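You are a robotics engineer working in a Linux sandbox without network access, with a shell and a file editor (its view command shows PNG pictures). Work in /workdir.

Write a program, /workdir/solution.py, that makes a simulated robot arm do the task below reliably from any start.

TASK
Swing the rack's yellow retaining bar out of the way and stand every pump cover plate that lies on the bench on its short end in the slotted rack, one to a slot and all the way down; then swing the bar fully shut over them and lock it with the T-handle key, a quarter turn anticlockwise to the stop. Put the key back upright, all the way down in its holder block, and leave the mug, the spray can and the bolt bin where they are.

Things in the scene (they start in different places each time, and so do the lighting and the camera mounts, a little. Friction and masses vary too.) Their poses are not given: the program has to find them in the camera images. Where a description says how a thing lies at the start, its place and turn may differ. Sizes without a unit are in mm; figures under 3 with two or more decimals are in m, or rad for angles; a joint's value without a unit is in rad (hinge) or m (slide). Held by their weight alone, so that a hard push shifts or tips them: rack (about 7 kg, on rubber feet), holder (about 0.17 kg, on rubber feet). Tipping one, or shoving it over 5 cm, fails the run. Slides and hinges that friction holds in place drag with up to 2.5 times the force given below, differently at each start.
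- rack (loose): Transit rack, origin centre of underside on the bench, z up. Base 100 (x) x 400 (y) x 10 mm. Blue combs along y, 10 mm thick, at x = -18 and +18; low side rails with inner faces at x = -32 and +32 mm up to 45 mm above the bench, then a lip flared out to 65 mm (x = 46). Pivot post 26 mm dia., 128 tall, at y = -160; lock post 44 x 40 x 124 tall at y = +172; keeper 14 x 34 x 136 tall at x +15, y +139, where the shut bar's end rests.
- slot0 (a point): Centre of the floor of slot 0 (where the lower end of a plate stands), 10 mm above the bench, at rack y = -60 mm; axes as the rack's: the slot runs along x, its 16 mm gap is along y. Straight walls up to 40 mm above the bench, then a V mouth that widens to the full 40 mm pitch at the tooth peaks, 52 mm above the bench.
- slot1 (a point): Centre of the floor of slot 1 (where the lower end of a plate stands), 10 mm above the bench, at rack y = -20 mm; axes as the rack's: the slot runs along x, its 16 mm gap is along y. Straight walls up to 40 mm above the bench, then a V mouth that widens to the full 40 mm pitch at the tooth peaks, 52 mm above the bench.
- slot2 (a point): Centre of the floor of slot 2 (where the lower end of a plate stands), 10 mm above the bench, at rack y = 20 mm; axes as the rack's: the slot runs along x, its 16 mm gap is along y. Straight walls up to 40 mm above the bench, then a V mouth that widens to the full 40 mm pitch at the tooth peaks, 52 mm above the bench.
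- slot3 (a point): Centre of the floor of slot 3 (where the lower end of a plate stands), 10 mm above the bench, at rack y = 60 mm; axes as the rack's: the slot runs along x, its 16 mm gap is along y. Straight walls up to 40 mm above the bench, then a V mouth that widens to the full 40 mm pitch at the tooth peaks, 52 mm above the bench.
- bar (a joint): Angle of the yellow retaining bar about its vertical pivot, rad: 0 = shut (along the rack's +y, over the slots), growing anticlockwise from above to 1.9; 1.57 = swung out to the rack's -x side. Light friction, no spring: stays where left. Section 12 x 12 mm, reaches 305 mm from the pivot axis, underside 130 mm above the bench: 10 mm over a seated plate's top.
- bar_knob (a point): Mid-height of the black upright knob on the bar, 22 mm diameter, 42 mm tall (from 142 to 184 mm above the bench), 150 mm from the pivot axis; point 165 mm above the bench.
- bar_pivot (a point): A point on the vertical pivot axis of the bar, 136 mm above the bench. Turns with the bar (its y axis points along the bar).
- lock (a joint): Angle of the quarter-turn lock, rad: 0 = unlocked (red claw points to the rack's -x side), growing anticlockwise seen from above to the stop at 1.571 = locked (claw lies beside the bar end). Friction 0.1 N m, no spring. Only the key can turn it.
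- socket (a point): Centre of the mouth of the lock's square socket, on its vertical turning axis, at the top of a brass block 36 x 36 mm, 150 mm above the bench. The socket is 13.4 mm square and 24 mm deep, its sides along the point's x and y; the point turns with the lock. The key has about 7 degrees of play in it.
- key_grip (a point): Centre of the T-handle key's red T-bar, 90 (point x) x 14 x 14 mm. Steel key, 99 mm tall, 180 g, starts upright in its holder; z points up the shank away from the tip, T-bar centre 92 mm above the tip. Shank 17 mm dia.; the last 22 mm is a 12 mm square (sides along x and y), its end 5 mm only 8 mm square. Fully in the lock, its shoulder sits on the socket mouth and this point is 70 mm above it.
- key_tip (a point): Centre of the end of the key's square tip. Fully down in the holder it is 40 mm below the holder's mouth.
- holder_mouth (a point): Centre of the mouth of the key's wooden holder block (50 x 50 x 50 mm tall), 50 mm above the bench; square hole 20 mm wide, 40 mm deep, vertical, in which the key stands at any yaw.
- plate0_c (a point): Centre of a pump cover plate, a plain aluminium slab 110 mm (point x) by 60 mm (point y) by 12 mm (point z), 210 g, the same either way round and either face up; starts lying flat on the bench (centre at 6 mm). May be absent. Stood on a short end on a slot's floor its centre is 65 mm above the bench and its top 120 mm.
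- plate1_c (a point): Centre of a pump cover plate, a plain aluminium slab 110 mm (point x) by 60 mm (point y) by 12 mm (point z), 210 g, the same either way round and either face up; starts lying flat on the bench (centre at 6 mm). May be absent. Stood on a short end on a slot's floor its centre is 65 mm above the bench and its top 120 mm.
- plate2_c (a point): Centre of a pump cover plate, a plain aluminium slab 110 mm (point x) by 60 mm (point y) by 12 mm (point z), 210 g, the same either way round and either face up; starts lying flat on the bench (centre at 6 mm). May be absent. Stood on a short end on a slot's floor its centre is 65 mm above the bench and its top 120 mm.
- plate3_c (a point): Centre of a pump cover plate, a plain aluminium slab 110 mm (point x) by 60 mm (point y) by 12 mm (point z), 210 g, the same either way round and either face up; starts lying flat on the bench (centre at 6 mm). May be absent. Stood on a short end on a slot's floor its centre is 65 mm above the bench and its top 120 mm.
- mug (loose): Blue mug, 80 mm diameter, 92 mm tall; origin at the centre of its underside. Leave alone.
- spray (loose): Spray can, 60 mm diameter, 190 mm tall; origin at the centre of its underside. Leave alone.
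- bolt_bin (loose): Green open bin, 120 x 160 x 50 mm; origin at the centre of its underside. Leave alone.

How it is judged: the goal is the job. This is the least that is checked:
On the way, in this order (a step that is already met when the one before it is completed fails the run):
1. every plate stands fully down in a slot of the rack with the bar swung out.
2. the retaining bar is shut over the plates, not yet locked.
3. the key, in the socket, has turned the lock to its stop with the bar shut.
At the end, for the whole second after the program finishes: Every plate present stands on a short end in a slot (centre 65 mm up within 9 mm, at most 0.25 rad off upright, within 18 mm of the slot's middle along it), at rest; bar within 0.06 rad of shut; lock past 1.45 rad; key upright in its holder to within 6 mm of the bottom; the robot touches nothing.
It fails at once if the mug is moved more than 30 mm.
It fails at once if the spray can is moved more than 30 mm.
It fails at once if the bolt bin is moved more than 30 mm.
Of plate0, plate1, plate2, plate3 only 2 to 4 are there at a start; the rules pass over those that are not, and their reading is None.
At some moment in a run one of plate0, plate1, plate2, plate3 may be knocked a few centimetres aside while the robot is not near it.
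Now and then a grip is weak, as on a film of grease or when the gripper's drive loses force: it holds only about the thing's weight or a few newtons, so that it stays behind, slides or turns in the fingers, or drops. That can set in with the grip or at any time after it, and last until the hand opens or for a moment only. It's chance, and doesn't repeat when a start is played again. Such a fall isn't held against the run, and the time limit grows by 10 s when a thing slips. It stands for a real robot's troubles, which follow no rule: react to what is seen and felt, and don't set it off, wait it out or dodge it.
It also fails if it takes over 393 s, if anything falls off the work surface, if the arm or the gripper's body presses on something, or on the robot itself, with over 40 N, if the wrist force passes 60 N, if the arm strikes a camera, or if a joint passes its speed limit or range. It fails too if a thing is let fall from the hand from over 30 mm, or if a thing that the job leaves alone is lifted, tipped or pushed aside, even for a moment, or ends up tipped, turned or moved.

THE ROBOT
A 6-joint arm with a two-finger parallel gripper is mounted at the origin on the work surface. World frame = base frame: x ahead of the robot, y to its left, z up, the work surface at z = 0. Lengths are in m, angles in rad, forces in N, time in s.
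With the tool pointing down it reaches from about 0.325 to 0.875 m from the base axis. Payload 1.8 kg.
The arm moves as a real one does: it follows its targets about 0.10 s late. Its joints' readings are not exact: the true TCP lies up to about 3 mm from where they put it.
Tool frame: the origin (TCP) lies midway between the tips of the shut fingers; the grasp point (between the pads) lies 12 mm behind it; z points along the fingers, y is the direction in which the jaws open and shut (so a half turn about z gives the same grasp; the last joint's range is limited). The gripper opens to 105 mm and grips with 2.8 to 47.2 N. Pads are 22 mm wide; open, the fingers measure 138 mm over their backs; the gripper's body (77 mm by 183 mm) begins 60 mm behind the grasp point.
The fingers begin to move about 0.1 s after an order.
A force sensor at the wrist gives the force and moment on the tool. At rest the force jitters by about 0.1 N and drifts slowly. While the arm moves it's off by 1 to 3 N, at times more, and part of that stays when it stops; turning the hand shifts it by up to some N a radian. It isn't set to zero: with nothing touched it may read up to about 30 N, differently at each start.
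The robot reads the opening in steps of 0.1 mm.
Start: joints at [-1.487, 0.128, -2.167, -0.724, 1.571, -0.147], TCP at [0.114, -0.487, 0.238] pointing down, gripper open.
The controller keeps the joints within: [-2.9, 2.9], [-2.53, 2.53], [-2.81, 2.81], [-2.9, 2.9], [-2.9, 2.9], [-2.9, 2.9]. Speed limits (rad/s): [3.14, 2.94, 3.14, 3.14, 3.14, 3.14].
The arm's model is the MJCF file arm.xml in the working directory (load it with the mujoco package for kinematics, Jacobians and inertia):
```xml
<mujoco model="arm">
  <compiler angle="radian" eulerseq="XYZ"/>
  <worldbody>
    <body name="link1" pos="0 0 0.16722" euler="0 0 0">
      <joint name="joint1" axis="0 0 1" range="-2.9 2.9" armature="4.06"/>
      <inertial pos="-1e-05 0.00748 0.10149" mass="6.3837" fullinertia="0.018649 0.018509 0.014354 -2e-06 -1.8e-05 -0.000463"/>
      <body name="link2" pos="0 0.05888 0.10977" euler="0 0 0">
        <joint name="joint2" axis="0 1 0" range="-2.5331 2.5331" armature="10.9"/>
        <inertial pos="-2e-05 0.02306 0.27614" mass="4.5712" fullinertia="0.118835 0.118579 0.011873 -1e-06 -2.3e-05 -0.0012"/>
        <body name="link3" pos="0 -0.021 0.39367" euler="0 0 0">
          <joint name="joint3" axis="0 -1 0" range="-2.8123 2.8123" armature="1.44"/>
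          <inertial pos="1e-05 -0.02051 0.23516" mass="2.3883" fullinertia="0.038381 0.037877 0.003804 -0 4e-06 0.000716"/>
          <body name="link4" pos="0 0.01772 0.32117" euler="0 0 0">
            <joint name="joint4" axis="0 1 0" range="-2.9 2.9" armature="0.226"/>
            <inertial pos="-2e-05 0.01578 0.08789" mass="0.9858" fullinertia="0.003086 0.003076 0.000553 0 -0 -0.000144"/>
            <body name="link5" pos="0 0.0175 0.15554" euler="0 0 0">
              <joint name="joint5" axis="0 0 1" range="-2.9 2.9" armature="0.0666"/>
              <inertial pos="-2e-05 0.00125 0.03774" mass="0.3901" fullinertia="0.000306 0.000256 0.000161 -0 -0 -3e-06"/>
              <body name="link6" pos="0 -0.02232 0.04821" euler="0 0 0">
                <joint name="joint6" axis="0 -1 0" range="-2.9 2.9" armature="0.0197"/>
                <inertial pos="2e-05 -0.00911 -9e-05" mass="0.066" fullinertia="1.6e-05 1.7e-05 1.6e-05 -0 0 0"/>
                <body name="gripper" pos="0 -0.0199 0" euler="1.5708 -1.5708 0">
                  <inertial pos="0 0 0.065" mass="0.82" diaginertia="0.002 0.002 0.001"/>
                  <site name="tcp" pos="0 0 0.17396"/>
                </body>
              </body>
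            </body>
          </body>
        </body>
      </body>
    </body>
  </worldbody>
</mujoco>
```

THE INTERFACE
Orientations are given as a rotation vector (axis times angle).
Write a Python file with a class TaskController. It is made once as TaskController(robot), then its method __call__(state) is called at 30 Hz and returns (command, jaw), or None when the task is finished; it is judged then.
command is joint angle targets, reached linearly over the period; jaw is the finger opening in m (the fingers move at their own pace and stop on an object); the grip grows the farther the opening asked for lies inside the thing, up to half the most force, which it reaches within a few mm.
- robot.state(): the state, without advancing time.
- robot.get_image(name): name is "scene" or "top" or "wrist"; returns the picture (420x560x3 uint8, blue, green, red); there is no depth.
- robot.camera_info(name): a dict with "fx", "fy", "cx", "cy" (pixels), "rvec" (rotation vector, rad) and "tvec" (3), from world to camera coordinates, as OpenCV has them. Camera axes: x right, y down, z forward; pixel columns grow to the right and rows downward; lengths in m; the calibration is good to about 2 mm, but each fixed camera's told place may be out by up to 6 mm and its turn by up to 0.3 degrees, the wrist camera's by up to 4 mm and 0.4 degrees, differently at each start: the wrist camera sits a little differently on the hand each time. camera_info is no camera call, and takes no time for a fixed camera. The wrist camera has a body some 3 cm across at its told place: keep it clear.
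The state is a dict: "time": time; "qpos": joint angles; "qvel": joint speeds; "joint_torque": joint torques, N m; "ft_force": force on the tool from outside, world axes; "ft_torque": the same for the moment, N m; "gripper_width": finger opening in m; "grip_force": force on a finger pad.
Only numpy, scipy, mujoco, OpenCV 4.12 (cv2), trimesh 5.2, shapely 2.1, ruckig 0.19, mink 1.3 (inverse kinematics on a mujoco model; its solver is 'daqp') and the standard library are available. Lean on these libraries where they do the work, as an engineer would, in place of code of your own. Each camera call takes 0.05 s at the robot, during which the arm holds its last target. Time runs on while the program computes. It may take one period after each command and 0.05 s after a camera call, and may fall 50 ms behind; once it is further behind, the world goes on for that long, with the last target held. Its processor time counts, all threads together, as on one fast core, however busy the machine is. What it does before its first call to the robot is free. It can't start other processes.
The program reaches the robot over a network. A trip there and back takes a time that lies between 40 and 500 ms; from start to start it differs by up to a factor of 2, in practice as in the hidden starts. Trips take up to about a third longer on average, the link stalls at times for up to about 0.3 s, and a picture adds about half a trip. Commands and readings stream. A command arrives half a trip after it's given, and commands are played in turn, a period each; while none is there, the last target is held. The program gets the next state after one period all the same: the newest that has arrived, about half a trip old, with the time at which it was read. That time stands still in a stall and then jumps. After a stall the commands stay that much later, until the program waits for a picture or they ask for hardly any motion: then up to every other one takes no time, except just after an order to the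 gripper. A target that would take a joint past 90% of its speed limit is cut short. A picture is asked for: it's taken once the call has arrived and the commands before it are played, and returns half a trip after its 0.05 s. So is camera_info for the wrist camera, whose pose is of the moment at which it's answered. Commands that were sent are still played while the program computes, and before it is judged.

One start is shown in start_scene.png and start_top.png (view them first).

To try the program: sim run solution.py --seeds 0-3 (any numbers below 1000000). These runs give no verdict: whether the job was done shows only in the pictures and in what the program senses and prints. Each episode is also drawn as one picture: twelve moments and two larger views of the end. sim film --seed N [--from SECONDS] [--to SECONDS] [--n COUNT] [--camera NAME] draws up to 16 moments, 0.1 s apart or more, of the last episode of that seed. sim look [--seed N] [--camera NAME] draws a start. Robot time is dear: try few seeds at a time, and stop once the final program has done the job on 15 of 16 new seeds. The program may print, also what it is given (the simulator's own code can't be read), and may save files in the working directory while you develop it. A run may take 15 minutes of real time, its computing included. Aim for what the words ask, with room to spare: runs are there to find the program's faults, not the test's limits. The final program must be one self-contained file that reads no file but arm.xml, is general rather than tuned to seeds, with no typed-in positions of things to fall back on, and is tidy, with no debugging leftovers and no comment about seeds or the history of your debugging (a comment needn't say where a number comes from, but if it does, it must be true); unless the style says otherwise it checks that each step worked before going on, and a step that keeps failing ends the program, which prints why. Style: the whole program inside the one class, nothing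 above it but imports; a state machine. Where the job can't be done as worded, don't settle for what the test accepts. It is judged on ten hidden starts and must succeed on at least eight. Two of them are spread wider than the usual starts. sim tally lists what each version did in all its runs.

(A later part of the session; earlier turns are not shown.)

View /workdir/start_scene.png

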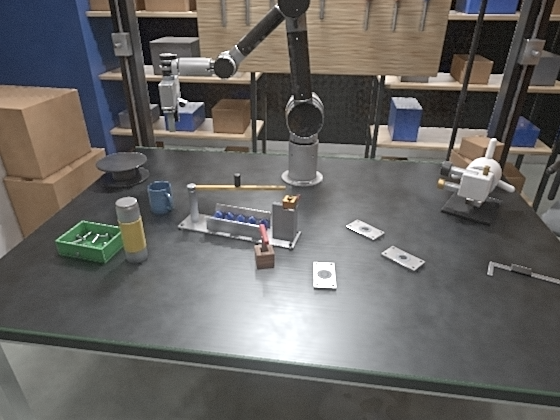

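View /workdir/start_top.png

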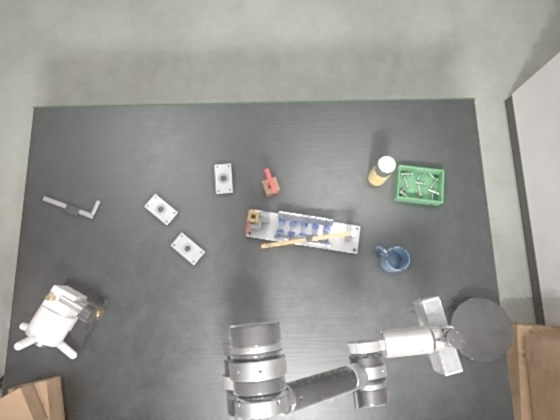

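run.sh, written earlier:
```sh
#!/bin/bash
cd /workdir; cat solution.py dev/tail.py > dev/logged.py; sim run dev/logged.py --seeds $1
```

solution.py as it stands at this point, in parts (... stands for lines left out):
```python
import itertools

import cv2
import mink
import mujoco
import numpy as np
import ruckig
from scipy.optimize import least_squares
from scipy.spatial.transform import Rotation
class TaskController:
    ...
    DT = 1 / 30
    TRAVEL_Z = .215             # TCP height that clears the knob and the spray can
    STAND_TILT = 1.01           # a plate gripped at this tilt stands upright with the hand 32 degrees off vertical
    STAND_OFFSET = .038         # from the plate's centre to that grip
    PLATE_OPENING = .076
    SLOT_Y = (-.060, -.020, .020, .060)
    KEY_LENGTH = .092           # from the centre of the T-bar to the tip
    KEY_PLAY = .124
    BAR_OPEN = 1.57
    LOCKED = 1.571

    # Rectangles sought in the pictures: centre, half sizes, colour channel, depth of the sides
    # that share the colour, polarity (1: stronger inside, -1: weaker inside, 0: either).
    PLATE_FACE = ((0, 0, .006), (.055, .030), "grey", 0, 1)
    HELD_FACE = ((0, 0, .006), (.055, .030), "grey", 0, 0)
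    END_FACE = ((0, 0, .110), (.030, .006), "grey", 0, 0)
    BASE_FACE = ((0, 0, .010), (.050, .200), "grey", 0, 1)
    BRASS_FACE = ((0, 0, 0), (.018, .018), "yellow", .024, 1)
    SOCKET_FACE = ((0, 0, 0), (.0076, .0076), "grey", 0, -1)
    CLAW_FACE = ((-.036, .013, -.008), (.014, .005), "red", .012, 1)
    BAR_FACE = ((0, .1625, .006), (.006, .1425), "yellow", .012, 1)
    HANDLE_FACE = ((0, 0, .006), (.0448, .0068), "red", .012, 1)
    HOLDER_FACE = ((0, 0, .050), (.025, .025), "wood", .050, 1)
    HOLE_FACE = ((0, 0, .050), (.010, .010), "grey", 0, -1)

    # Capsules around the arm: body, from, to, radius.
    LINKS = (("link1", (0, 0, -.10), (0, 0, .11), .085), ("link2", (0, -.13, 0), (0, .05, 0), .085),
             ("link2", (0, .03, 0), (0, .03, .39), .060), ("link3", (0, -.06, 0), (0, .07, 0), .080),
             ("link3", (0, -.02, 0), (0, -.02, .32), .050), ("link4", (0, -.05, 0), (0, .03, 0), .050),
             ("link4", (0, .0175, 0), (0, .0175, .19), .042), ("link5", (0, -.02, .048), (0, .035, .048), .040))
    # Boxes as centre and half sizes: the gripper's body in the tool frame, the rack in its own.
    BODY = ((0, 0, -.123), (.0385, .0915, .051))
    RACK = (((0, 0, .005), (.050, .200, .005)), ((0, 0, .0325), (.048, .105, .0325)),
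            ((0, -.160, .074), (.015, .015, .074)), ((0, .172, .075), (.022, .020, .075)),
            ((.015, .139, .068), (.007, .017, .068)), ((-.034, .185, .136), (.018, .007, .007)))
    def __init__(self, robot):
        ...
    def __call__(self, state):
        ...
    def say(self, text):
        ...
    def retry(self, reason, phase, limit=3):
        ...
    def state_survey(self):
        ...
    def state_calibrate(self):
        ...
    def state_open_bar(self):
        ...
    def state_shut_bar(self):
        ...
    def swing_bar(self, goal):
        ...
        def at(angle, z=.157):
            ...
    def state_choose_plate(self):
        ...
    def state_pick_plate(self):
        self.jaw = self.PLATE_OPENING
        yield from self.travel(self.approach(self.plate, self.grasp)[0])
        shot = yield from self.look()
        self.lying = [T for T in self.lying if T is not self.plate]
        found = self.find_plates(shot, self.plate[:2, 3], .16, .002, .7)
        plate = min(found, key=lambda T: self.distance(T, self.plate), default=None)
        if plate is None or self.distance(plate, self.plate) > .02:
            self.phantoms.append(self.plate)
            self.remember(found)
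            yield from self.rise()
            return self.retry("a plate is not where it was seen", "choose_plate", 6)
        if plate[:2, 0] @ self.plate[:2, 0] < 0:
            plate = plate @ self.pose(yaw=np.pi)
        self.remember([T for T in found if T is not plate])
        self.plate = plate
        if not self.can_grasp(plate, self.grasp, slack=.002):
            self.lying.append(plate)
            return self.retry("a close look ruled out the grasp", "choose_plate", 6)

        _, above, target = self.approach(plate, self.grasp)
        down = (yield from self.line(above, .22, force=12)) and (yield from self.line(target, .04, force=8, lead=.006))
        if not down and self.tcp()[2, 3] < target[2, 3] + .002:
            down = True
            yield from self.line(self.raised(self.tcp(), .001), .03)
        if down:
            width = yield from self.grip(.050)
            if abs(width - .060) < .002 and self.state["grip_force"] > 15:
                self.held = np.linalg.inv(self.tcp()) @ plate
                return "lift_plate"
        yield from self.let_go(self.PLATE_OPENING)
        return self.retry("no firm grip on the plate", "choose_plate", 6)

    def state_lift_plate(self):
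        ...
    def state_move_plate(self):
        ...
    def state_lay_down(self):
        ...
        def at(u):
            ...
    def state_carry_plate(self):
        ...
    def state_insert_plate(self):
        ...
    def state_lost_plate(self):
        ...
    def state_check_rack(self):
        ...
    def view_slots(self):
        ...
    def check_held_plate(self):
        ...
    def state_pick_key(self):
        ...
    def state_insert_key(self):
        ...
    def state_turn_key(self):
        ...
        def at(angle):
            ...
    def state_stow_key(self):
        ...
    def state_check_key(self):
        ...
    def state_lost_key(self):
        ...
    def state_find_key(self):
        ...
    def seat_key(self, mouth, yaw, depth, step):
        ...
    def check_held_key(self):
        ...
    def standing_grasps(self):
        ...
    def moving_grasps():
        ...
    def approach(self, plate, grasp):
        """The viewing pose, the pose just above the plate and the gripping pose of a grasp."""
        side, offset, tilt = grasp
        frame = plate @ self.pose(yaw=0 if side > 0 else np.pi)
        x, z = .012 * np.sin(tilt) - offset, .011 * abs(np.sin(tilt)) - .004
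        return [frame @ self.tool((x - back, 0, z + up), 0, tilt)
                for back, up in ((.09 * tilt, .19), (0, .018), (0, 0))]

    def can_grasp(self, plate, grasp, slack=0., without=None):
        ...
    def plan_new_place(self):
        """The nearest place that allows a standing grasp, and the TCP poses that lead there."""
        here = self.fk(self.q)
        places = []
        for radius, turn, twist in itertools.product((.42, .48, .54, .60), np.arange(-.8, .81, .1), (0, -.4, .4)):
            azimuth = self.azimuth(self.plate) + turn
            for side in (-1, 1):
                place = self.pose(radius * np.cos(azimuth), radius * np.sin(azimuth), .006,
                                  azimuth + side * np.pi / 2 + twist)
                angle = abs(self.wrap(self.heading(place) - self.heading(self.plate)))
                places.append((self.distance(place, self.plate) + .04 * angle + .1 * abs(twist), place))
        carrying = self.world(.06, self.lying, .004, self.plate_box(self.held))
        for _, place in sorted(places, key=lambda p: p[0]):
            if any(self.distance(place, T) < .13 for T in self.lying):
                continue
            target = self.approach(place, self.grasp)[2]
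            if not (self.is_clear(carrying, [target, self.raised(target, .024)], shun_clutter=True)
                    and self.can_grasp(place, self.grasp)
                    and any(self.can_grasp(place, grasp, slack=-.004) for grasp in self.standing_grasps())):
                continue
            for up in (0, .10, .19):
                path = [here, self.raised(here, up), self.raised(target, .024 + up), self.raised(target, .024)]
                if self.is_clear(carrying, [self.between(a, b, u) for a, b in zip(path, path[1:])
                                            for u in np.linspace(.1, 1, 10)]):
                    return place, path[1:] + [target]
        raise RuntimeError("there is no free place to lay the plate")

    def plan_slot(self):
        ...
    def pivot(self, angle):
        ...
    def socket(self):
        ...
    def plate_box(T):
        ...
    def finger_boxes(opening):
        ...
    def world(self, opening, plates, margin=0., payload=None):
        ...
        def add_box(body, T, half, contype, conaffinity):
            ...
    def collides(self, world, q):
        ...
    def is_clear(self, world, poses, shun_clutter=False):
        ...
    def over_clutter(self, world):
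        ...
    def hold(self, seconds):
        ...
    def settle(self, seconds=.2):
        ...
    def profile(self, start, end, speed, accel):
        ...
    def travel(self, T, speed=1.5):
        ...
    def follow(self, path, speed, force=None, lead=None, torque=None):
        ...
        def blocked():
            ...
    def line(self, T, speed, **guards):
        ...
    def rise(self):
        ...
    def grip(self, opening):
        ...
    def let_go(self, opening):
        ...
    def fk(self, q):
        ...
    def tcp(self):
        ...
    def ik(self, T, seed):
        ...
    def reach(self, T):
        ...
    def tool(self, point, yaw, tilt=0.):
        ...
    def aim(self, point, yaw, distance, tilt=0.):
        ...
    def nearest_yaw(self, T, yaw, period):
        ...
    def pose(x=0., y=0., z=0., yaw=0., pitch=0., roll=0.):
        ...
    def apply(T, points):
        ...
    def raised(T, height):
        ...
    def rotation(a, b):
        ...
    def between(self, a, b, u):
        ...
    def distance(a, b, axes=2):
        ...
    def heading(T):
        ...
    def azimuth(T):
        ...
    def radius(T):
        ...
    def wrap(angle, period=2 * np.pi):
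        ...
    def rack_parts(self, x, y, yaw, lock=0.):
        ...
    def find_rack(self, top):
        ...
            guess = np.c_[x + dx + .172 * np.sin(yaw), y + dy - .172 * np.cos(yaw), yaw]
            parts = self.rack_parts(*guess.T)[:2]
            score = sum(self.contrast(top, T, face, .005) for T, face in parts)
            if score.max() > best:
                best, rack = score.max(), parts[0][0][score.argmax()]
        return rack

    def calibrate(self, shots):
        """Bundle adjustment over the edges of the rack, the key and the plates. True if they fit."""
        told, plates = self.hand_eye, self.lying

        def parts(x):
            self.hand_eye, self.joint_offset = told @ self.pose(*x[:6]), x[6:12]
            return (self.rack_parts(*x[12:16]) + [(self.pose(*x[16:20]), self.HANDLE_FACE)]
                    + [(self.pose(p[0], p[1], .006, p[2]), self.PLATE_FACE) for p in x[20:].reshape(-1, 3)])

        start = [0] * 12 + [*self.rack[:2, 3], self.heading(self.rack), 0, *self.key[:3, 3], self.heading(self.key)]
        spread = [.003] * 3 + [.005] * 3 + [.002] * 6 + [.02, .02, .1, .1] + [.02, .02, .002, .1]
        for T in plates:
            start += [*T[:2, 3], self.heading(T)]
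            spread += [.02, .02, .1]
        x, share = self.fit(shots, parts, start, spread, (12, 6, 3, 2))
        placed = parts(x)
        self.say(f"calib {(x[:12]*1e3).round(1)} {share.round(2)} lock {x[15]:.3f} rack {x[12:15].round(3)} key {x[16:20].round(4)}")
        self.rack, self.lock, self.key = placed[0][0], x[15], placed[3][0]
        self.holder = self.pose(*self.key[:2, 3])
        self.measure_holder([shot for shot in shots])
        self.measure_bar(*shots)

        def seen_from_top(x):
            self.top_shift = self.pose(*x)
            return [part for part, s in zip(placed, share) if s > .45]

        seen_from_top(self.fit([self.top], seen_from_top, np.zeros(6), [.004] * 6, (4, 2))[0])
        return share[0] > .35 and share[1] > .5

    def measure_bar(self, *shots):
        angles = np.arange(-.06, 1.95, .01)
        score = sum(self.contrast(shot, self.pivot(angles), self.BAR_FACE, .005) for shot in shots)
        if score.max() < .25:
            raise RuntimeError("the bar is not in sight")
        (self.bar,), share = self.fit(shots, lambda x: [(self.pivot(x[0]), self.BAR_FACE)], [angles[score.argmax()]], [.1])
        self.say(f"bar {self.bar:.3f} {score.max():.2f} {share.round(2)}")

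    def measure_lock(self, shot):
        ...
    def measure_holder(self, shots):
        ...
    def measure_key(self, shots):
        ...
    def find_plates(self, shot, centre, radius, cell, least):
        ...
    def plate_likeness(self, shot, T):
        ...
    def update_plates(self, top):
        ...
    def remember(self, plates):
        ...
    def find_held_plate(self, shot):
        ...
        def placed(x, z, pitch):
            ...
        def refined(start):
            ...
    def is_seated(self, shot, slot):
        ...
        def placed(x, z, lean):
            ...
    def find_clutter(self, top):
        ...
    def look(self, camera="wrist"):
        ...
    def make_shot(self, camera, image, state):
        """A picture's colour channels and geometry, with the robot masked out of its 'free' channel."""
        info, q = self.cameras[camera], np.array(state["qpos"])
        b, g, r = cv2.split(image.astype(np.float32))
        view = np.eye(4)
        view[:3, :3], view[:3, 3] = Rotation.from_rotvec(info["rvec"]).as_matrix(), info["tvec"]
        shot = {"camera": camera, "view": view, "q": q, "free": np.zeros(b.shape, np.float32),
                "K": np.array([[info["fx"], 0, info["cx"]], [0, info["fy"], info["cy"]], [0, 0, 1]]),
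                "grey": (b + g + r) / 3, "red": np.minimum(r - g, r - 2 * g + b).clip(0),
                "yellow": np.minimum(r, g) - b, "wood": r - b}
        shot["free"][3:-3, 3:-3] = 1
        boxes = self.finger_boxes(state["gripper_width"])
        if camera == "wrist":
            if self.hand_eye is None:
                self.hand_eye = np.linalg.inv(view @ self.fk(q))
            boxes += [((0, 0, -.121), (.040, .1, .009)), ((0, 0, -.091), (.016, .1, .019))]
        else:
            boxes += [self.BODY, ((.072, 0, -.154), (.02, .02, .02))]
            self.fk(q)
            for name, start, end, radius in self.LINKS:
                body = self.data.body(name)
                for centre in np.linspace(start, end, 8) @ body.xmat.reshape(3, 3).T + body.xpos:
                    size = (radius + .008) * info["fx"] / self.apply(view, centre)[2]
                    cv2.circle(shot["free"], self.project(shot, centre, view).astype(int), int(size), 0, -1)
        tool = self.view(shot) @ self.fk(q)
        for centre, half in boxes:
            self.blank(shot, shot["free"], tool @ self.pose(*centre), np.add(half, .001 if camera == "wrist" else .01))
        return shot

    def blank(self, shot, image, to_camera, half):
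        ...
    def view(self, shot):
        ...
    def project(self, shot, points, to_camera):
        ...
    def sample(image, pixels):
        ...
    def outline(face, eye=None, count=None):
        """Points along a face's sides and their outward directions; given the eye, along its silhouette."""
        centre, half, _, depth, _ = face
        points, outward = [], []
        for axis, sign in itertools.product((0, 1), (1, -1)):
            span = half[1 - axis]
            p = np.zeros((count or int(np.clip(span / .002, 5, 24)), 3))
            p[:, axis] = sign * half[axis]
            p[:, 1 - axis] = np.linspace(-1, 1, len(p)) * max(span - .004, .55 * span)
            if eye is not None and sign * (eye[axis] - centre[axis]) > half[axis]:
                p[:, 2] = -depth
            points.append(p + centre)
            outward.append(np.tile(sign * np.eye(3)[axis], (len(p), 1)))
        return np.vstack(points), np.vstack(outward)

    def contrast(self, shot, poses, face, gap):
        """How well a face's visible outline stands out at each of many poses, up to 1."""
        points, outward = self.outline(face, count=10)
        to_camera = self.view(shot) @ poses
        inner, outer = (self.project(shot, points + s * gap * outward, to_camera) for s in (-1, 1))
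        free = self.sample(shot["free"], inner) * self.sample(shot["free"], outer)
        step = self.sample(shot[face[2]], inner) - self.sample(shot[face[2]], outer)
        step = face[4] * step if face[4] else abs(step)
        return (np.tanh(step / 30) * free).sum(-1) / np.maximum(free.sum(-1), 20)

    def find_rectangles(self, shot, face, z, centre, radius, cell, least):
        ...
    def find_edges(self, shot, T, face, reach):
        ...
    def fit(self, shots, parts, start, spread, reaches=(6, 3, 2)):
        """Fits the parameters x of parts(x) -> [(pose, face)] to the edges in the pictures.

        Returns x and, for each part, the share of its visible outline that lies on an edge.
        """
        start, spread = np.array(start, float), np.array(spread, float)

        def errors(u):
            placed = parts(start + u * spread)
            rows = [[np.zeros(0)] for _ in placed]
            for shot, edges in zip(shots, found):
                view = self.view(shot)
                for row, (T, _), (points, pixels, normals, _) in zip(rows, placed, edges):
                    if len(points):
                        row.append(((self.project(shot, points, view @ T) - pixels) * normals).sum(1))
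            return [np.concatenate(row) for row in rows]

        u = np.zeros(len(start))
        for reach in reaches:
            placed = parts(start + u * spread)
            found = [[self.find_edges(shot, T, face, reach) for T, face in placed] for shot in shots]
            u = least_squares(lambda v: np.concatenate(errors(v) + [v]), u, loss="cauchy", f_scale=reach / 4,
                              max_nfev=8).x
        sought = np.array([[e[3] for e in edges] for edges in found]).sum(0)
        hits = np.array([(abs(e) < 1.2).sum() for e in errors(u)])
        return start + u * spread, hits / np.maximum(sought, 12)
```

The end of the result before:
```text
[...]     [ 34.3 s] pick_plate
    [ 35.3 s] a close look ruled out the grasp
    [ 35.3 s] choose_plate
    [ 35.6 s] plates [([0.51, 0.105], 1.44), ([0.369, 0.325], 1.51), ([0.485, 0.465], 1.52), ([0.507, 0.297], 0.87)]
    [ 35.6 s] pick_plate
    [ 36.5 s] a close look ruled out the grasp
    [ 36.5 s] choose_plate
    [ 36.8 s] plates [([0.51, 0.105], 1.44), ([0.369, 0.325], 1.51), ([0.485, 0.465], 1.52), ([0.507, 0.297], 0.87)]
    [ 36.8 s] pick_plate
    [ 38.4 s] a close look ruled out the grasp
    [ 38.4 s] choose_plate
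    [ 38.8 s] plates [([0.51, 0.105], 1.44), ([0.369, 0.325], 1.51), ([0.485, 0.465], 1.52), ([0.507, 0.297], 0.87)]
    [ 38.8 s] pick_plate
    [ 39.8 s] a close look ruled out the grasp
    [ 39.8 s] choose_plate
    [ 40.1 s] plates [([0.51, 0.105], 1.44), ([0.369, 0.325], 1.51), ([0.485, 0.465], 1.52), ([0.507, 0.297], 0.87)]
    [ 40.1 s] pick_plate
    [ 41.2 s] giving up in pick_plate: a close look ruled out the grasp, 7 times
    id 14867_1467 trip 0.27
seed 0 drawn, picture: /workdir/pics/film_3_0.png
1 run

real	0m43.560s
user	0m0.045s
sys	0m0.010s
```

```bash
cd /workdir; cat > dev/lib.py <<'E'
import sys,pickle,time; sys.path.insert(0,'/workdir')
from solution import *
np.set_printoptions(precision=3,suppress=True,linewidth=200)
def load(i): return pickle.load(open(f'/workdir/data/r_{i}.pkl','rb'))
def restore(s,c=None):
    import copy
    c=c or TaskController(None)
    for k,v in copy.deepcopy(s['mem']).items(): setattr(c,k,v)
    c.state=s['st']; return c
def shot(c,s): return c.make_shot(s['camera'],s['im'],s['st'])
def draw(c,s,parts,k=1.5):
    sh=shot(c,s); im=cv2.resize(s['im'],None,fx=k,fy=k,interpolation=cv2.INTER_CUBIC)
    for T,f in parts:
        C=c.view(sh)@T
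        for u in c.project(sh,c.outline(f,np.linalg.inv(C)[:3,3])[0],C): cv2.circle(im,tuple(np.round((u+.5)*k-.5).clip(-9,9999).astype(int)),1,(0,255,0),-1)
    return im
def grid(I,n,path='/workdir/m.png'):
    I=list(I)+[I[0]*0]*(-len(I)%n); cv2.imwrite(path,np.vstack([np.hstack(I[k:k+n]) for k in range(0,len(I),n)]))
E
cat > dev/t7.py <<'E'
from lib import *
S,L=load('14867_1467'); c=restore(S[10])
parts=c.rack_parts(*c.rack[:2,3],c.heading(c.rack),c.lock)+[(c.key,c.HANDLE_FACE),(c.socket(),c.CLAW_FACE),(c.pivot(.238),c.BAR_FACE),(c.pivot(c.bar),c.BAR_FACE)]+[(T,c.PLATE_FACE) for T in c.lying]
grid([draw(c,s,parts) for s in S[2:10]],2)
for s in S[2:10]: print(s['st']['qvel'])
E
python dev/t7.py
```

View /workdir/m.png

```text
[ 0.002  0.009 -0.    -0.     0.002  0.   ]
[ 0.001  0.001 -0.007 -0.002 -0.001 -0.   ]
[-0.002 -0.     0.001  0.002 -0.002  0.001]
[ 0.011 -0.    -0.001 -0.004  0.003 -0.003]
[-0.007 -0.004 -0.006  0.003  0.    -0.003]
[ 0.007  0.001 -0.    -0.004 -0.002  0.002]
[-0.002  0.003 -0.    -0.001 -0.004  0.002]
[ 0.001 -0.    -0.     0.001  0.001 -0.003]
```

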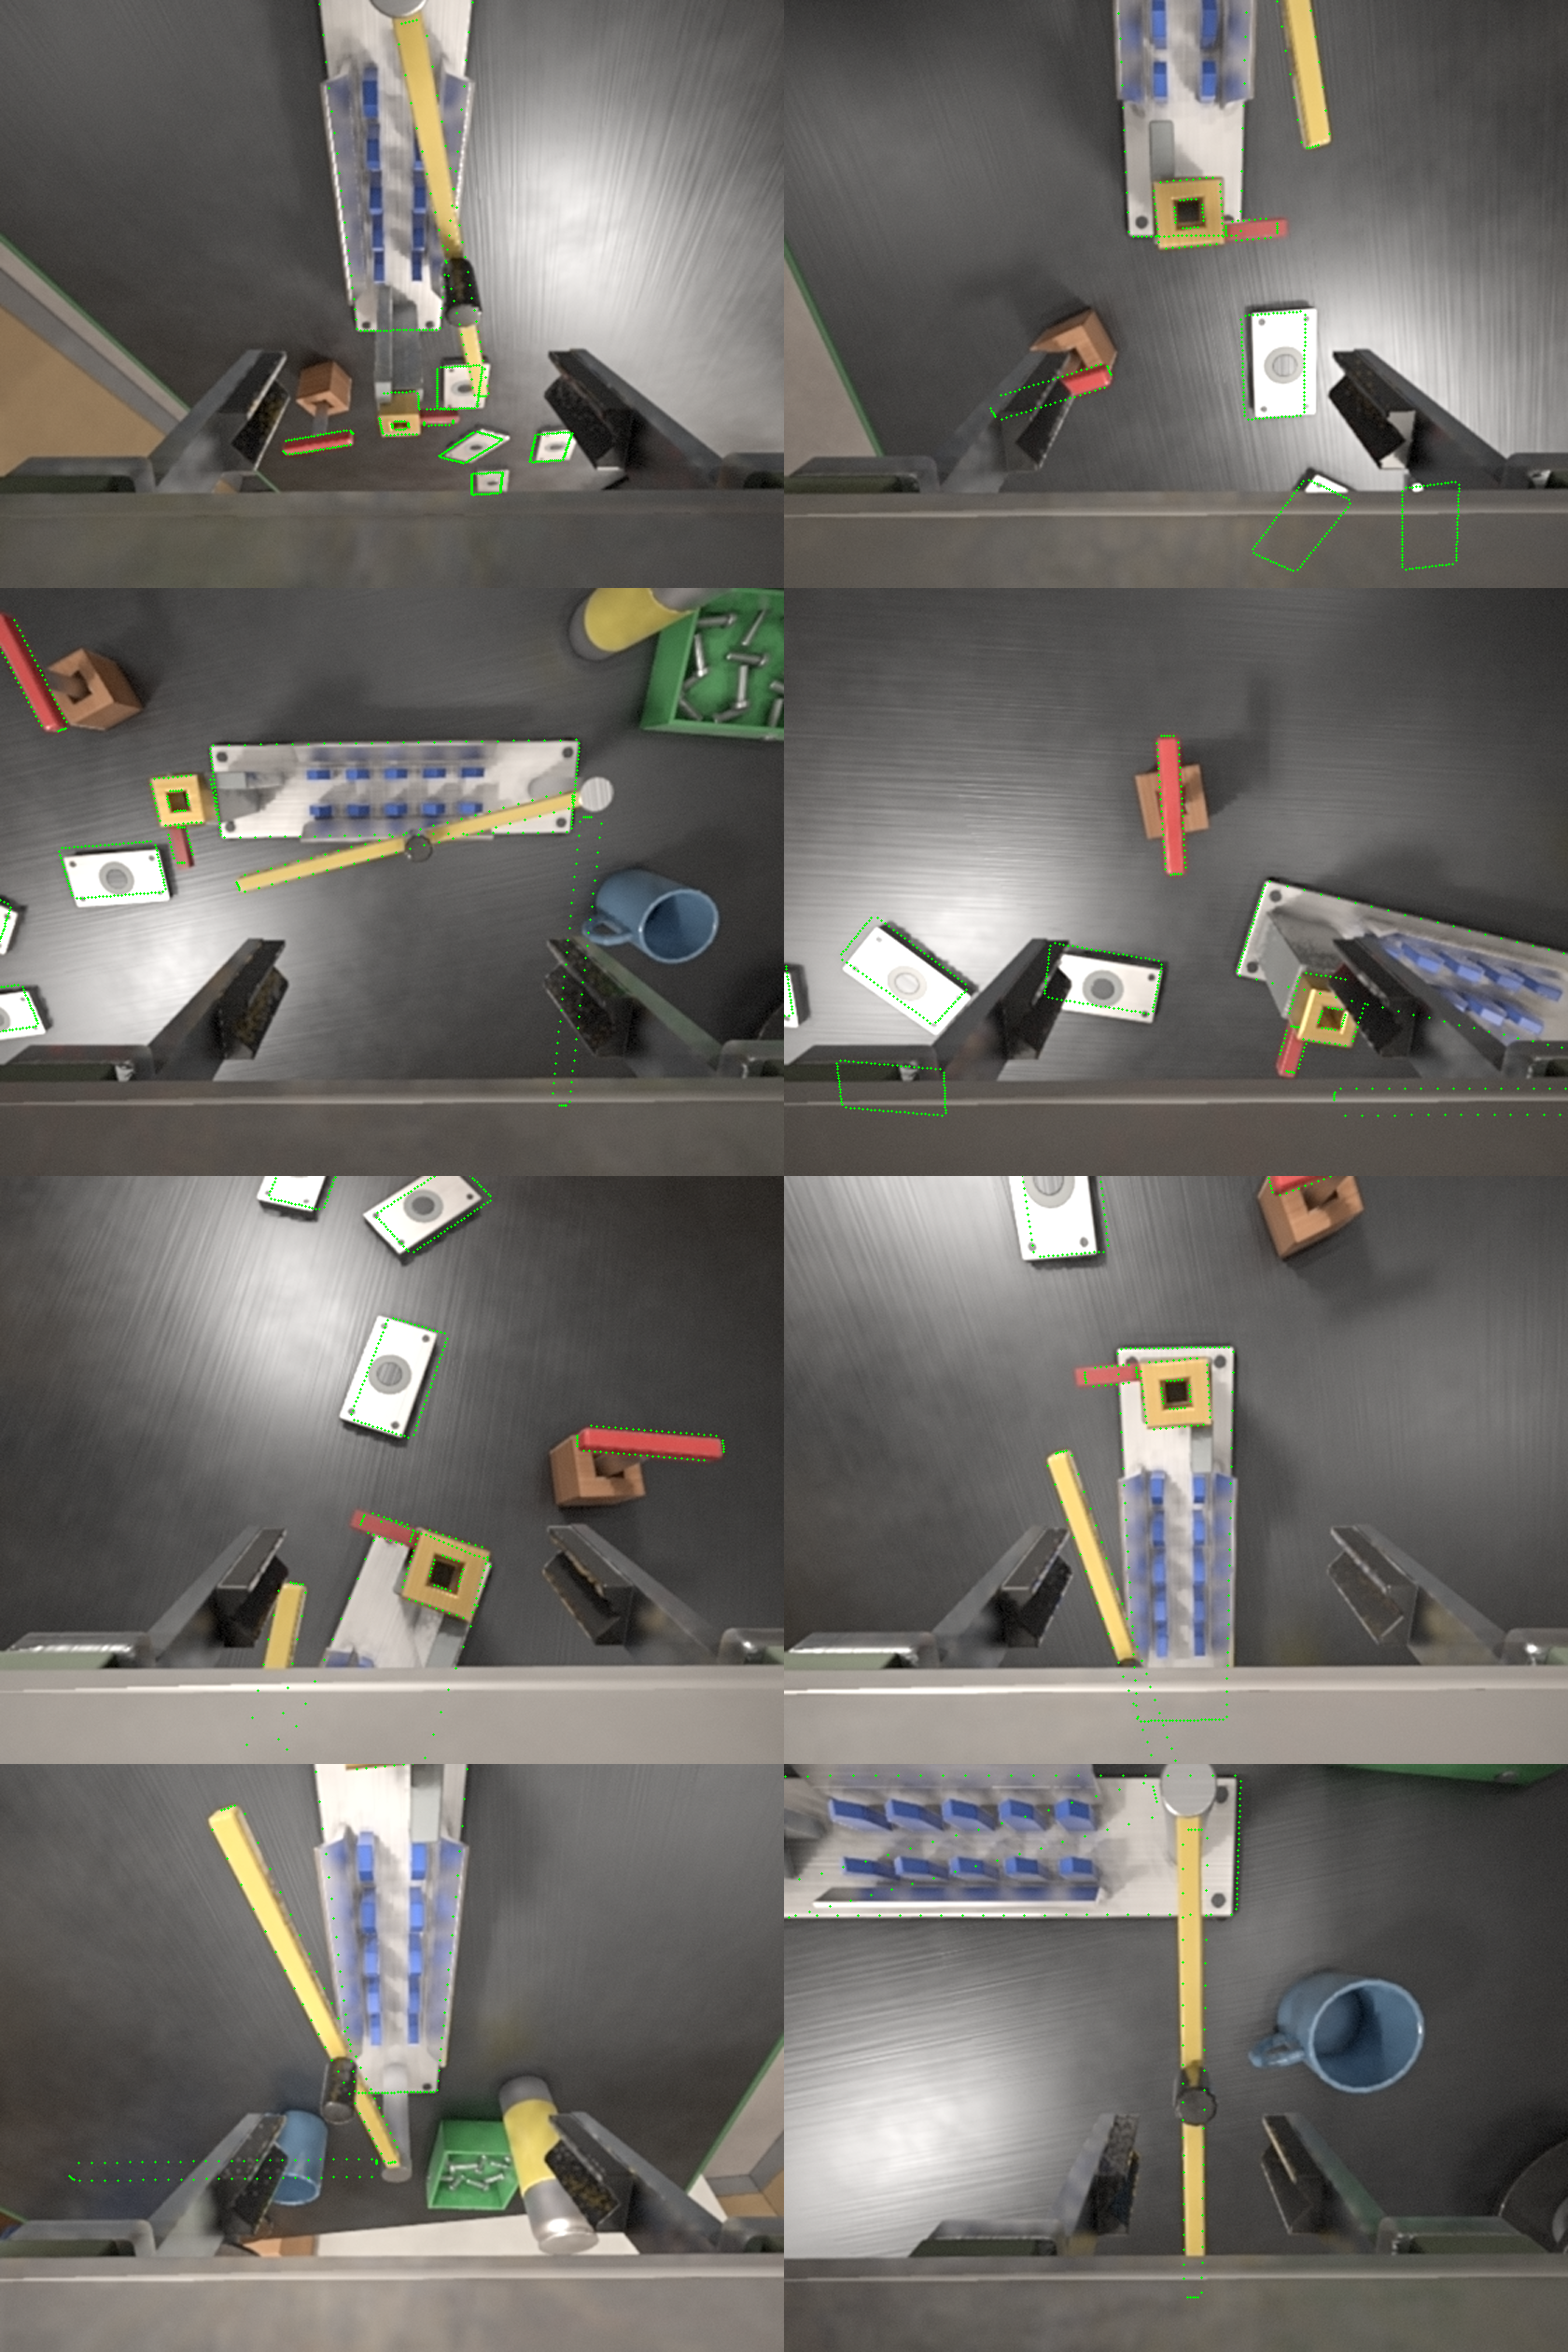

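```bash
cd /workdir; python - <<'E'
s=open('solution.py').read()
a=s.index("    # Rectangles sought in the pictures"); b=s.index("    # Capsules around")
s=s[:a]+'''    # A rectangle sought in the pictures. polarity: 1 if its channel is stronger inside, -1 if weaker,
    # 0 if either; depth: how far its sides share that colour; hidden: half the covered middle of its y sides.
    Face = collections.namedtuple("Face", "centre half channel polarity depth hidden", defaults=(0, 0))
    PLATE_FACE = Face((0, 0, .006), (.055, .030), "grey", 1)
    HELD_FACE = Face((0, 0, .006), (.055, .030), "grey", 0)
    END_FACE = Face((0, 0, .110), (.030, .006), "grey", 0)
    BASE_FACE = Face((0, 0, .010), (.050, .200), "grey", 1, hidden=.14)
    BRASS_FACE = Face((0, 0, 0), (.018, .018), "yellow", 1, .024)
    SOCKET_FACE = Face((0, 0, 0), (.0076, .0076), "grey", -1)
    CLAW_FACE = Face((-.037, .013, -.008), (.018, .005), "red", 1, .012)
    BAR_FACE = Face((0, .1625, .005), (.0057, .1425), "yellow", 1, .010)
    HANDLE_FACE = Face((0, 0, .005), (.0448, .0068), "red", 1, .010)
    HOLDER_FACE = Face((0, 0, .050), (.025, .025), "wood", 1, .050)
    HOLE_FACE = Face((0, 0, .050), (.010, .010), "grey", -1)

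'''+s[b:]
s=s.replace("import itertools","import collections\nimport itertools")
s=s.replace("face[2]","face.channel").replace("face[4]","face.polarity").replace("face[1]","face.half")
a=s.index("        centre, half, _, depth, _ = face"); b=s.index("    def contrast")
s=s[:a]+'''        points, outward = [], []
        for axis, sign in itertools.product((0, 1), (1, -1)):
            span, hidden = face.half[1 - axis], face.hidden * (axis == 0)
            p = np.zeros((count or 2 * int(np.clip(span / .004, 3, 12)), 3))
            u = np.linspace(-1, 1, len(p))
            p[:, axis] = sign * face.half[axis]
            p[:, 1 - axis] = np.sign(u) * hidden + u * (max(span - .004, .55 * span) - hidden)
            if eye is not None and sign * (eye[axis] - face.centre[axis]) > face.half[axis]:
                p[:, 2] = -face.depth
            points.append(p + face.centre)
            outward.append(np.tile(sign * np.eye(3)[axis], (len(p), 1)))
        return np.vstack(points), np.vstack(outward)

'''+s[b:]
s=s.replace('''            u = least_squares(lambda v: np.concatenate(errors(v) + [v]), u, loss="cauchy", f_scale=reach / 4,
                              max_nfev=8).x
''','''            u = least_squares(residuals, u, max_nfev=8, ftol=1e-4).x
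''').replace('''        u = np.zeros(len(start))
        for reach''','''        def residuals(u):
            e = np.concatenate(errors(u)) * 4 / reach
            return np.r_[np.sign(e) * np.sqrt(np.log1p(e * e)) * reach / 4, u]

        u = np.zeros(len(start))
        for reach''')
a=s.index("    def calibrate("); b=s.index("    def measure_bar")
s=s[:a]+'''    def calibrate(self, shots):
        """Bundle adjustment over the edges of the rack and the plates. True if they fit."""
        told = self.hand_eye

        def parts(x):
            self.hand_eye, self.joint_offset = told @ self.pose(*x[:6]), x[6:12]
            return (self.rack_parts(*x[12:16])
                    + [(self.pose(p[0], p[1], .006, p[2]), self.PLATE_FACE) for p in x[16:].reshape(-1, 3)])

        start = [0] * 12 + [*self.rack[:2, 3], self.heading(self.rack), 0]
        spread = [.003] * 3 + [.005] * 3 + [.002] * 6 + [.02, .02, .1, .1]
        for T in self.lying:
            start += [*T[:2, 3], self.heading(T)]
            spread += [.02, .02, .1]
        x, share = self.fit(shots, parts, start, spread, (12, 6, 3, 2))
        placed = parts(x)
        self.say(f"calib {(x[:12]*1e3).round(1)} {share.round(2)} lock {x[15]:.3f} rack {x[12:15].round(4)}")
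        self.rack, self.lock = placed[0][0], x[15]
        x, _ = self.fit(shots, lambda x: [(self.pose(x[0], x[1], .102, x[2]), self.HANDLE_FACE)],
                        (*self.key[:2, 3], self.heading(self.key)), (.02, .02, .1), (12, 6, 2))
        self.key, self.holder = self.pose(x[0], x[1], .102, x[2]), self.pose(*x[:2])
        self.measure_holder(shots)
        self.measure_bar(*shots)

        def seen_from_top(x):
            self.top_shift = self.pose(*x)
            return [part for part, s in zip(placed, share) if s > .45] + [(self.key, self.HANDLE_FACE)]

        seen_from_top(self.fit([self.top], seen_from_top, np.zeros(6), [.004] * 6, (4, 2))[0])
        return share[0] > .35 and share[1] > .5

'''+s[b:]
open('solution.py','w').write(s)
E
cat > dev/t7.py <<'E'
from lib import *
S,L=load('14867_1467'); c=restore(S[2]); c.top=shot(c,S[0]); t=time.time()
print(c.calibrate([shot(c,s) for s in S[2:9]]),time.time()-t); print(c.top_shift[:3,3],c.key[:3,3])
c.measure_bar(shot(c,S[9]))
c.update_plates(shot(c,S[10]))
sh=shot(c,S[11]); p=c.find_plates(sh,(.51,.105),.16,.002,.7); print([x[:2,3] for x in p],S[11]['mem']['grasp'])
c.lying=[T for T in c.lying if T[1,3]>.2]
for g in c.standing_grasps(): print([c.can_grasp(p[0],g,sl) for sl in(0,.002)])
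print(S[11]['mem']['plate'],p[0])
# other data set
S2,_=pickle.load(open('/workdir/data/p2.pkl','rb'))
c=restore(S[2]); c.top=shot(c,S[0]); c.calibrate([c.make_shot('wrist',s['im'],s['st']) for s in S2[2:13]])
c=restore(S[2]); c.top=shot(c,S[0]); c.calibrate([c.make_shot('wrist',s['im'],s['st']) for s in S2[2:13]]+[shot(c,s) for s in S[2:9]])
E
python dev/t7.py
```

```text
[  3.7 s] calib [-3.2 -2.2  0.9  2.9  4.8  1.6 -0.  -1.5 -1.5 -1.5 -2.5  0.1] [0.69 0.94 0.91 0.87 0.98 0.75 0.95] lock 0.072 rack [ 0.547 -0.233 -0.19 ]
[  3.7 s] holder [ 0.27 -0.24] [0.77 0.31]
[  3.7 s] bar 0.241 4.65 [0.66]
True 0.75160813331604
[ 0.001 -0.002 -0.003] [0.704 0.047 0.102]
[  3.7 s] bar 1.594 0.71 [0.71]
[  3.7 s] plates [([0.515, 0.106], 1.44), ([0.512, 0.299], 0.86), ([0.49, 0.469], 1.53), ([0.374, 0.328], 1.5)]
[] (1, 0.038, 1.01)
Traceback (most recent call last):
  File "/workdir/dev/t7.py", line 8, in <module>
    for g in c.standing_grasps(): print([c.can_grasp(p[0],g,sl) for sl in(0,.002)])
                                                     ~^^^
IndexError: list index out of range
```

```bash
cd /workdir; cat > dev/t7.py <<'E'
from lib import *
S,L=load('14867_1467'); c=restore(S[2]); c.top=shot(c,S[0]); t=time.time()
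c.calibrate([shot(c,s) for s in S[2:9]])
c.update_plates(shot(c,S[10]))
sh=shot(c,S[11]); print(c.find_rectangles(sh,c.PLATE_FACE,.012,(.51,.105),.16,.002,.4))
T=c.lying[0]; print(c.plate_likeness(sh,T),c.fit([sh],lambda x:[(c.pose(x[0],x[1],.006,x[2]),c.PLATE_FACE)],(*T[:2,3],c.heading(T)),(.01,.01,.1),(3,2)))
im=draw(c,S[11],[(T,c.PLATE_FACE) for T in c.lying]); im[cv2.resize(sh['free'],None,fx=1.5,fy=1.5)<.5]//=2; grid([im],1)
print(S[11]['mem']['plate'])
S2,_=pickle.load(open('/workdir/data/p2.pkl','rb'))
c=restore(S[2]); c.top=shot(c,S[0]); c.calibrate([c.make_shot('wrist',s['im'],s['st']) for s in S2[2:13]])
c=restore(S[2]); c.top=shot(c,S[0]); c.calibrate([c.make_shot('wrist',s['im'],s['st']) for s in S2[2:13]]+[shot(c,s) for s in S[2:9]])
E
python dev/t7.py
```

View /workdir/m.png

```text
[  3.7 s] calib [-3.2 -2.2  0.9  2.9  4.8  1.6 -0.  -1.5 -1.5 -1.5 -2.5  0.1] [0.69 0.94 0.91 0.87 0.98 0.75 0.95] lock 0.072 rack [ 0.547 -0.233 -0.19 ]
[  3.7 s] holder [ 0.27 -0.24] [0.77 0.31]
[  3.7 s] bar 0.241 4.65 [0.66]
[  3.7 s] plates [([0.515, 0.106], 1.44), ([0.512, 0.299], 0.86), ([0.49, 0.469], 1.53), ([0.374, 0.328], 1.5)]
[]
0.0 (array([0.515, 0.106, 1.444]), array([0.]))
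[[ 0.056 -0.998  0.     0.369]
 [ 0.998  0.056  0.     0.325]
 [ 0.     0.     1.     0.006]
 [ 0.     0.     0.     1.   ]]
[  3.7 s] calib [-3.2 -2.2  0.4  4.4  4.6  2.1 -0.1 -1.2 -1.8 -1.4 -3.4  0.4] [0.81 0.79 0.94 1.   0.98 1.   1.  ] lock 0.069 rack [ 0.547 -0.233 -0.191]
[  3.7 s] holder [ 0.35 -0.02] [0.76 0.44]
[  3.7 s] bar 0.240 5.73 [0.7]
[  3.7 s] calib [-3.2 -2.2  0.4  4.   4.7  1.8 -0.1 -1.4 -2.3 -1.9 -3.2  0.3] [0.76 0.86 0.91 0.92 0.98 1.   0.97] lock 0.072 rack [ 0.547 -0.233 -0.191]
[  3.7 s] holder [0.24 0.1 ] [0.72 0.42]
[  3.7 s] bar 0.240 10.35 [0.69]
```

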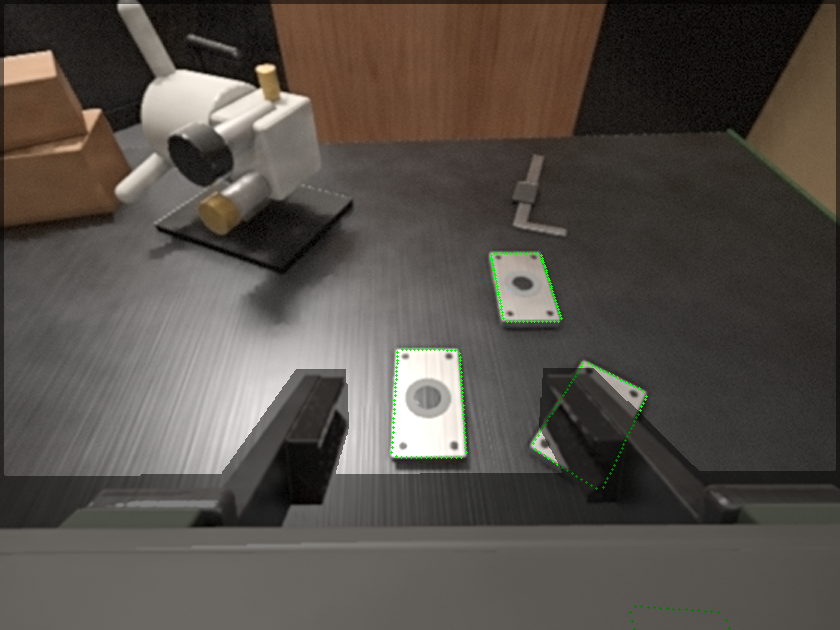

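```bash
cd /workdir; python - <<'E'
s=open('solution.py').read()
s=s.replace('''        if plate[:2, 0] @ self.plate[:2, 0] < 0:
            plate = plate @ self.pose(yaw=np.pi)
        self.remember([T for T in found if T is not plate])
''','''        self.remember([T for T in found if T is not plate])
        if plate[:2, 0] @ self.plate[:2, 0] < 0:
            plate = plate @ self.pose(yaw=np.pi)
''')
s=s.replace("boxes += [((0, 0, -.121), (.040, .1, .009)), ((0, 0, -.091), (.016, .1, .019))]","""boxes += [((0, 0, -.122), (.039, .1, .008))]
            boxes += [((0, side * (state["gripper_width"] / 2 + .03), -.091), (.012, .03, .019)) for side in (-1, 1)]""")
s=s.replace("((.09 * tilt, .19)","((.11 * tilt, .19)")
s=s.replace("""        carrying = self.world(.06, self.lying, .004, self.plate_box(self.held))
""","""        carrying = self.world(.06, self.lying, .004, self.plate_box(self.held))
        leaving = self.world(.06, self.lying, -.002, self.plate_box(self.held))
""").replace("""                if self.is_clear(carrying, [self.between(a, b, u) for a, b in zip(path, path[1:])
                                            for u in np.linspace(.1, 1, 10)]):
""","""                if all(self.is_clear(world, [self.between(a, b, u) for u in np.linspace(.1, 1, 10)])
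                       for a, b, world in zip(path, path[1:], (leaving, carrying, carrying)) if a is not b):
""").replace("path = [here, self.raised(here, up), self","path = [here, self.raised(here, up) if up else here, self")
open('solution.py','w').write(s)
E
time dev/run.sh 0
```

```text
seed 0: ran (273.85 s, 3.7 s of it while the program computed)
  peaks (forces smoothed over 0.04 s; joint_speed as a share of its limit): {'wrist_N': 36.62, 'joint_speed': 0.52}
  printed:
    id 14867_1467
    [  0.9 s] bar 0.245 0.59 [0.88]
    [  0.9 s] plates [([0.52, 0.106], 1.44), ([0.518, 0.3], 0.86), ([0.497, 0.47], 1.51), ([0.38, 0.329], 1.52)]
    [  0.9 s] calibrate
    [ 16.6 s] calib [-3.  -2.3  1.1  2.7  4.5  1.4 -0.  -2.1 -2.  -1.8 -2.6  0.1] [0.76 0.94 0.92 0.97 0.91 0.92 0.98] lock 0.063 rack [ 0.5471 -0.2327 -0.1902]
    [ 16.6 s] holder [ 0.25 -0.12] [0.76 0.29]
    [ 16.6 s] bar 0.240 4.74 [0.69]
    [ 16.6 s] open_bar
    [ 28.9 s] bar 1.565 0.74 [0.73]
    [ 28.9 s] choose_plate
    [ 29.2 s] plates [([0.515, 0.105], 1.44), ([0.512, 0.298], 0.86), ([0.49, 0.468], 1.53), ([0.374, 0.327], 1.5)]
    [ 29.2 s] pick_plate
    [ 38.7 s] lift_plate
    [ 40.0 s] held [  0.2   0.9 -14.1] [0.93]
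    [ 40.0 s] carry_plate
    [ 45.5 s] held [0.3 0.5 4. ] [0.88]
    [ 45.5 s] insert_plate
    [ 54.1 s] slot 0 0.46 [-0.0028  0.0022  0.0636] [0.32]
    [ 54.1 s] slot 1 0.48 [ 0.0009  0.     -0.1232] [0.48]
    [ 54.1 s] slot 2 0.42 [ 0.     -0.0003 -0.07  ] [0.25]
    [ 54.1 s] slot 3 0.90 [ 0.0003 -0.0024  0.0017] [0.92]
    [ 54.1 s] choose_plate
    [ 54.4 s] plates [([0.374, 0.327], 1.5), ([0.512, 0.298], 0.87), ([0.49, 0.468], 1.53)]
    [ 54.4 s] pick_plate
    [ 61.5 s] lift_plate
    [ 62.7 s] held [-1.   0.7  5.3] [0.81]
    [ 62.7 s] move_plate
    [ 64.7 s] held [ 0.5 -0.   1.2] [0.81]
    [ 64.7 s] the plate had to be moved first
    [ 64.7 s] lay_down
    [ 68.8 s] choose_plate
    [ 69.2 s] plates [([0.374, 0.327], 1.5), ([0.49, 0.468], 1.53), ([0.518, 0.303], 2.1)]
    [ 69.2 s] pick_plate
    [ 75.8 s] lift_plate
    [ 77.0 s] held [ -0.    1.5 -13.8] [1.]
    [ 77.0 s] carry_plate
    [ 83.1 s] held [ 0.4 -0.3  6.9] [0.95]
    [ 83.1 s] insert_plate
    [ 91.6 s] slot 0 0.99 [ 0.0004 -0.0019 -0.0057] [1.]
    [ 91.6 s] slot 1 0.50 [ 0.0023 -0.0016  0.1317] [0.32]
    [ 91.6 s] slot 2 0.48 [ 0.0031  0.0016 -0.1384] [0.5]
    [ 91.6 s] slot 3 0.96 [-0.0008 -0.0012  0.0178] [1.]
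    [ 91.6 s] choose_plate
    [ 92.0 s] plates [([0.374, 0.327], 1.5), ([0.49, 0.468], 1.53)]
    [ 92.0 s] pick_plate
    [ 98.5 s] lift_plate
    [ 99.8 s] held [-0.8  0.3 -0.2] [0.88]
    [ 99.8 s] move_plate
    [101.4 s] held [0.3 0.2 0.6] [0.95]
    [101.4 s] the plate had to be moved first
    [101.4 s] lay_down
    [105.4 s] choose_plate
    [105.8 s] plates [([0.49, 0.468], 1.53), ([0.36, 0.317], 2.29)]
    [105.8 s] pick_plate
    [112.4 s] lift_plate
    [113.7 s] held [  0.8   1.9 -10.7] [1.]
    [113.7 s] carry_plate
    [119.7 s] held [ 0.2 -0.1  6.1] [0.93]
    [119.7 s] insert_plate
    [128.3 s] slot 0 0.99 [ 0.0003 -0.0016 -0.0062] [1.]
    [128.3 s] slot 1 0.99 [-0.001  -0.0006 -0.0051] [1.]
    [128.3 s] slot 2 0.53 [0.0006 0.001  0.1459] [0.68]
    [128.3 s] slot 3 0.95 [-0.001  -0.0016  0.0186] [0.95]
    [128.3 s] choose_plate
    [128.7 s] plates [([0.49, 0.468], 1.53)]
    [128.7 s] pick_plate
    [135.4 s] lift_plate
    [136.6 s] held [-1.5  0.1  2.8] [0.95]
    [136.6 s] move_plate
    [138.2 s] held [ 0.1  0.3 -1.1] [1.]
    [138.2 s] the plate had to be moved first
    [138.2 s] lay_down
    [142.1 s] choose_plate
    [142.4 s] plates [([0.472, 0.371], 2.24)]
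    [142.4 s] pick_plate
    [149.1 s] lift_plate
    [150.3 s] held [  0.5   2.  -10.8] [1.]
    [150.3 s] carry_plate
    [156.4 s] held [ 0.5 -0.4 10.9] [0.82]
    [156.4 s] insert_plate
    [165.2 s] slot 0 1.00 [ 0.0004 -0.0018 -0.0051] [1.]
    [165.2 s] slot 1 1.00 [-0.001  -0.0003 -0.0057] [1.]
    [165.2 s] slot 2 1.00 [-0.0008 -0.0006 -0.0042] [1.]
    [165.2 s] slot 3 0.95 [-0.0009 -0.0016  0.0187] [0.95]
    [165.2 s] choose_plate
    [165.5 s] plates []
    [168.0 s] plates []
    [168.0 s] check_rack
    [170.6 s] slot 0 1.00 [ 0.0007 -0.0027 -0.019 ] [1.]
    [170.6 s] slot 1 1.00 [-0.0008 -0.0014 -0.022 ] [0.98]
    [170.6 s] slot 2 1.00 [-0.0007  0.0001 -0.0197] [1.]
    [170.6 s] slot 3 0.92 [-0.0009 -0.0016  0.0032] [0.95]
    [170.6 s] shut_bar
    [183.2 s] bar 0.002 0.92 [0.79]
    [183.2 s] pick_key
    [186.8 s] key [0.704  0.0448 0.1004 0.1124 0.0035] [0.87] off [-0.55 -1.55]
    [192.2 s] no firm grip on the key
    [192.2 s] pick_key
    [195.0 s] key [0.7038 0.0449 0.1001 0.108  0.011 ] [0.88] off [-0.73 -1.48]
    [200.1 s] no firm grip on the key
    [200.1 s] pick_key
    [202.9 s] key [ 0.7038  0.0453  0.1023  0.1135 -0.0039] [0.79] off [-0.73 -1.09]
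    [208.5 s] held key [-0.0012  0.001 ] [1.]
    [209.6 s] insert_key
    [212.5 s] lock 0.063 0.10 1.82 [-0.36 -0.33] [0.89 1.   1.  ]
    [213.2 s] held key [-0.0011  0.    ] [1.]
    [218.5 s] key depth short 0.0000 [  1.7   5.5 -10.6] [0.0001 0.0001 0.    ]
    [218.5 s] turn_key
    [227.1 s] lock 1.516 1.54 1.87 [ 0.57 -0.13] [0.92 1.   1.  ]
    [227.8 s] held key [-0.0005  0.0007] [1.]
    [227.8 s] the lock is short of its stop
    [227.8 s] insert_key
    [230.7 s] lock 1.512 1.50 1.79 [-0.3   1.19] [0.95 1.   1.  ]
    [231.4 s] held key [-0.0013 -0.0001] [1.]
    [236.6 s] key depth short 0.0000 [  1.6   5.6 -10.2] [0.0001 0.     0.    ]
    [236.6 s] turn_key
    [242.9 s] lock 1.507 1.54 1.72 [-0.83 -0.87] [0.83 0.97 1.  ]
    [243.6 s] held key [-0.0014  0.0003] [1.]
    [243.6 s] the lock is short of its stop
    [243.6 s] insert_key
    [245.2 s] lock 1.523 1.54 1.81 [0.79 0.47] [0.96 1.   1.  ]
    [245.9 s] held key [-0.0013  0.0005] [1.]
    [251.2 s] key depth short 0.0000 [  1.7   5.3 -10.2] [0.0001 0.     0.    ]
    [251.2 s] turn_key
    [257.3 s] lock 1.512 1.54 1.76 [-0.65 -0.55] [0.83 1.   1.  ]
    [257.9 s] held key [-0.0012  0.0002] [1.]
    [257.9 s] the lock is short of its stop
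    [257.9 s] insert_key
    [259.5 s] lock 1.519 1.54 1.81 [0.63 1.01] [0.98 0.91 0.96]
    [260.2 s] held key [-0.0013  0.0002] [1.]
    [265.4 s] key depth short 0.0000 [  1.6   5.6 -10.3] [0.0001 0.     0.    ]
    [265.4 s] turn_key
    [271.6 s] lock 1.518 1.54 1.71 [-0.52 -0.99] [0.84 1.   1.  ]
    [272.2 s] held key [-0.0012  0.0002] [1.]
    [272.2 s] giving up in turn_key: the lock is short of its stop, 4 times
    id 14867_1467 trip 0.2
seed 0 drawn, picture: /workdir/pics/film_4_0.png
1 run

real	4m44.269s
user	0m0.039s
sys	0m0.004s
```

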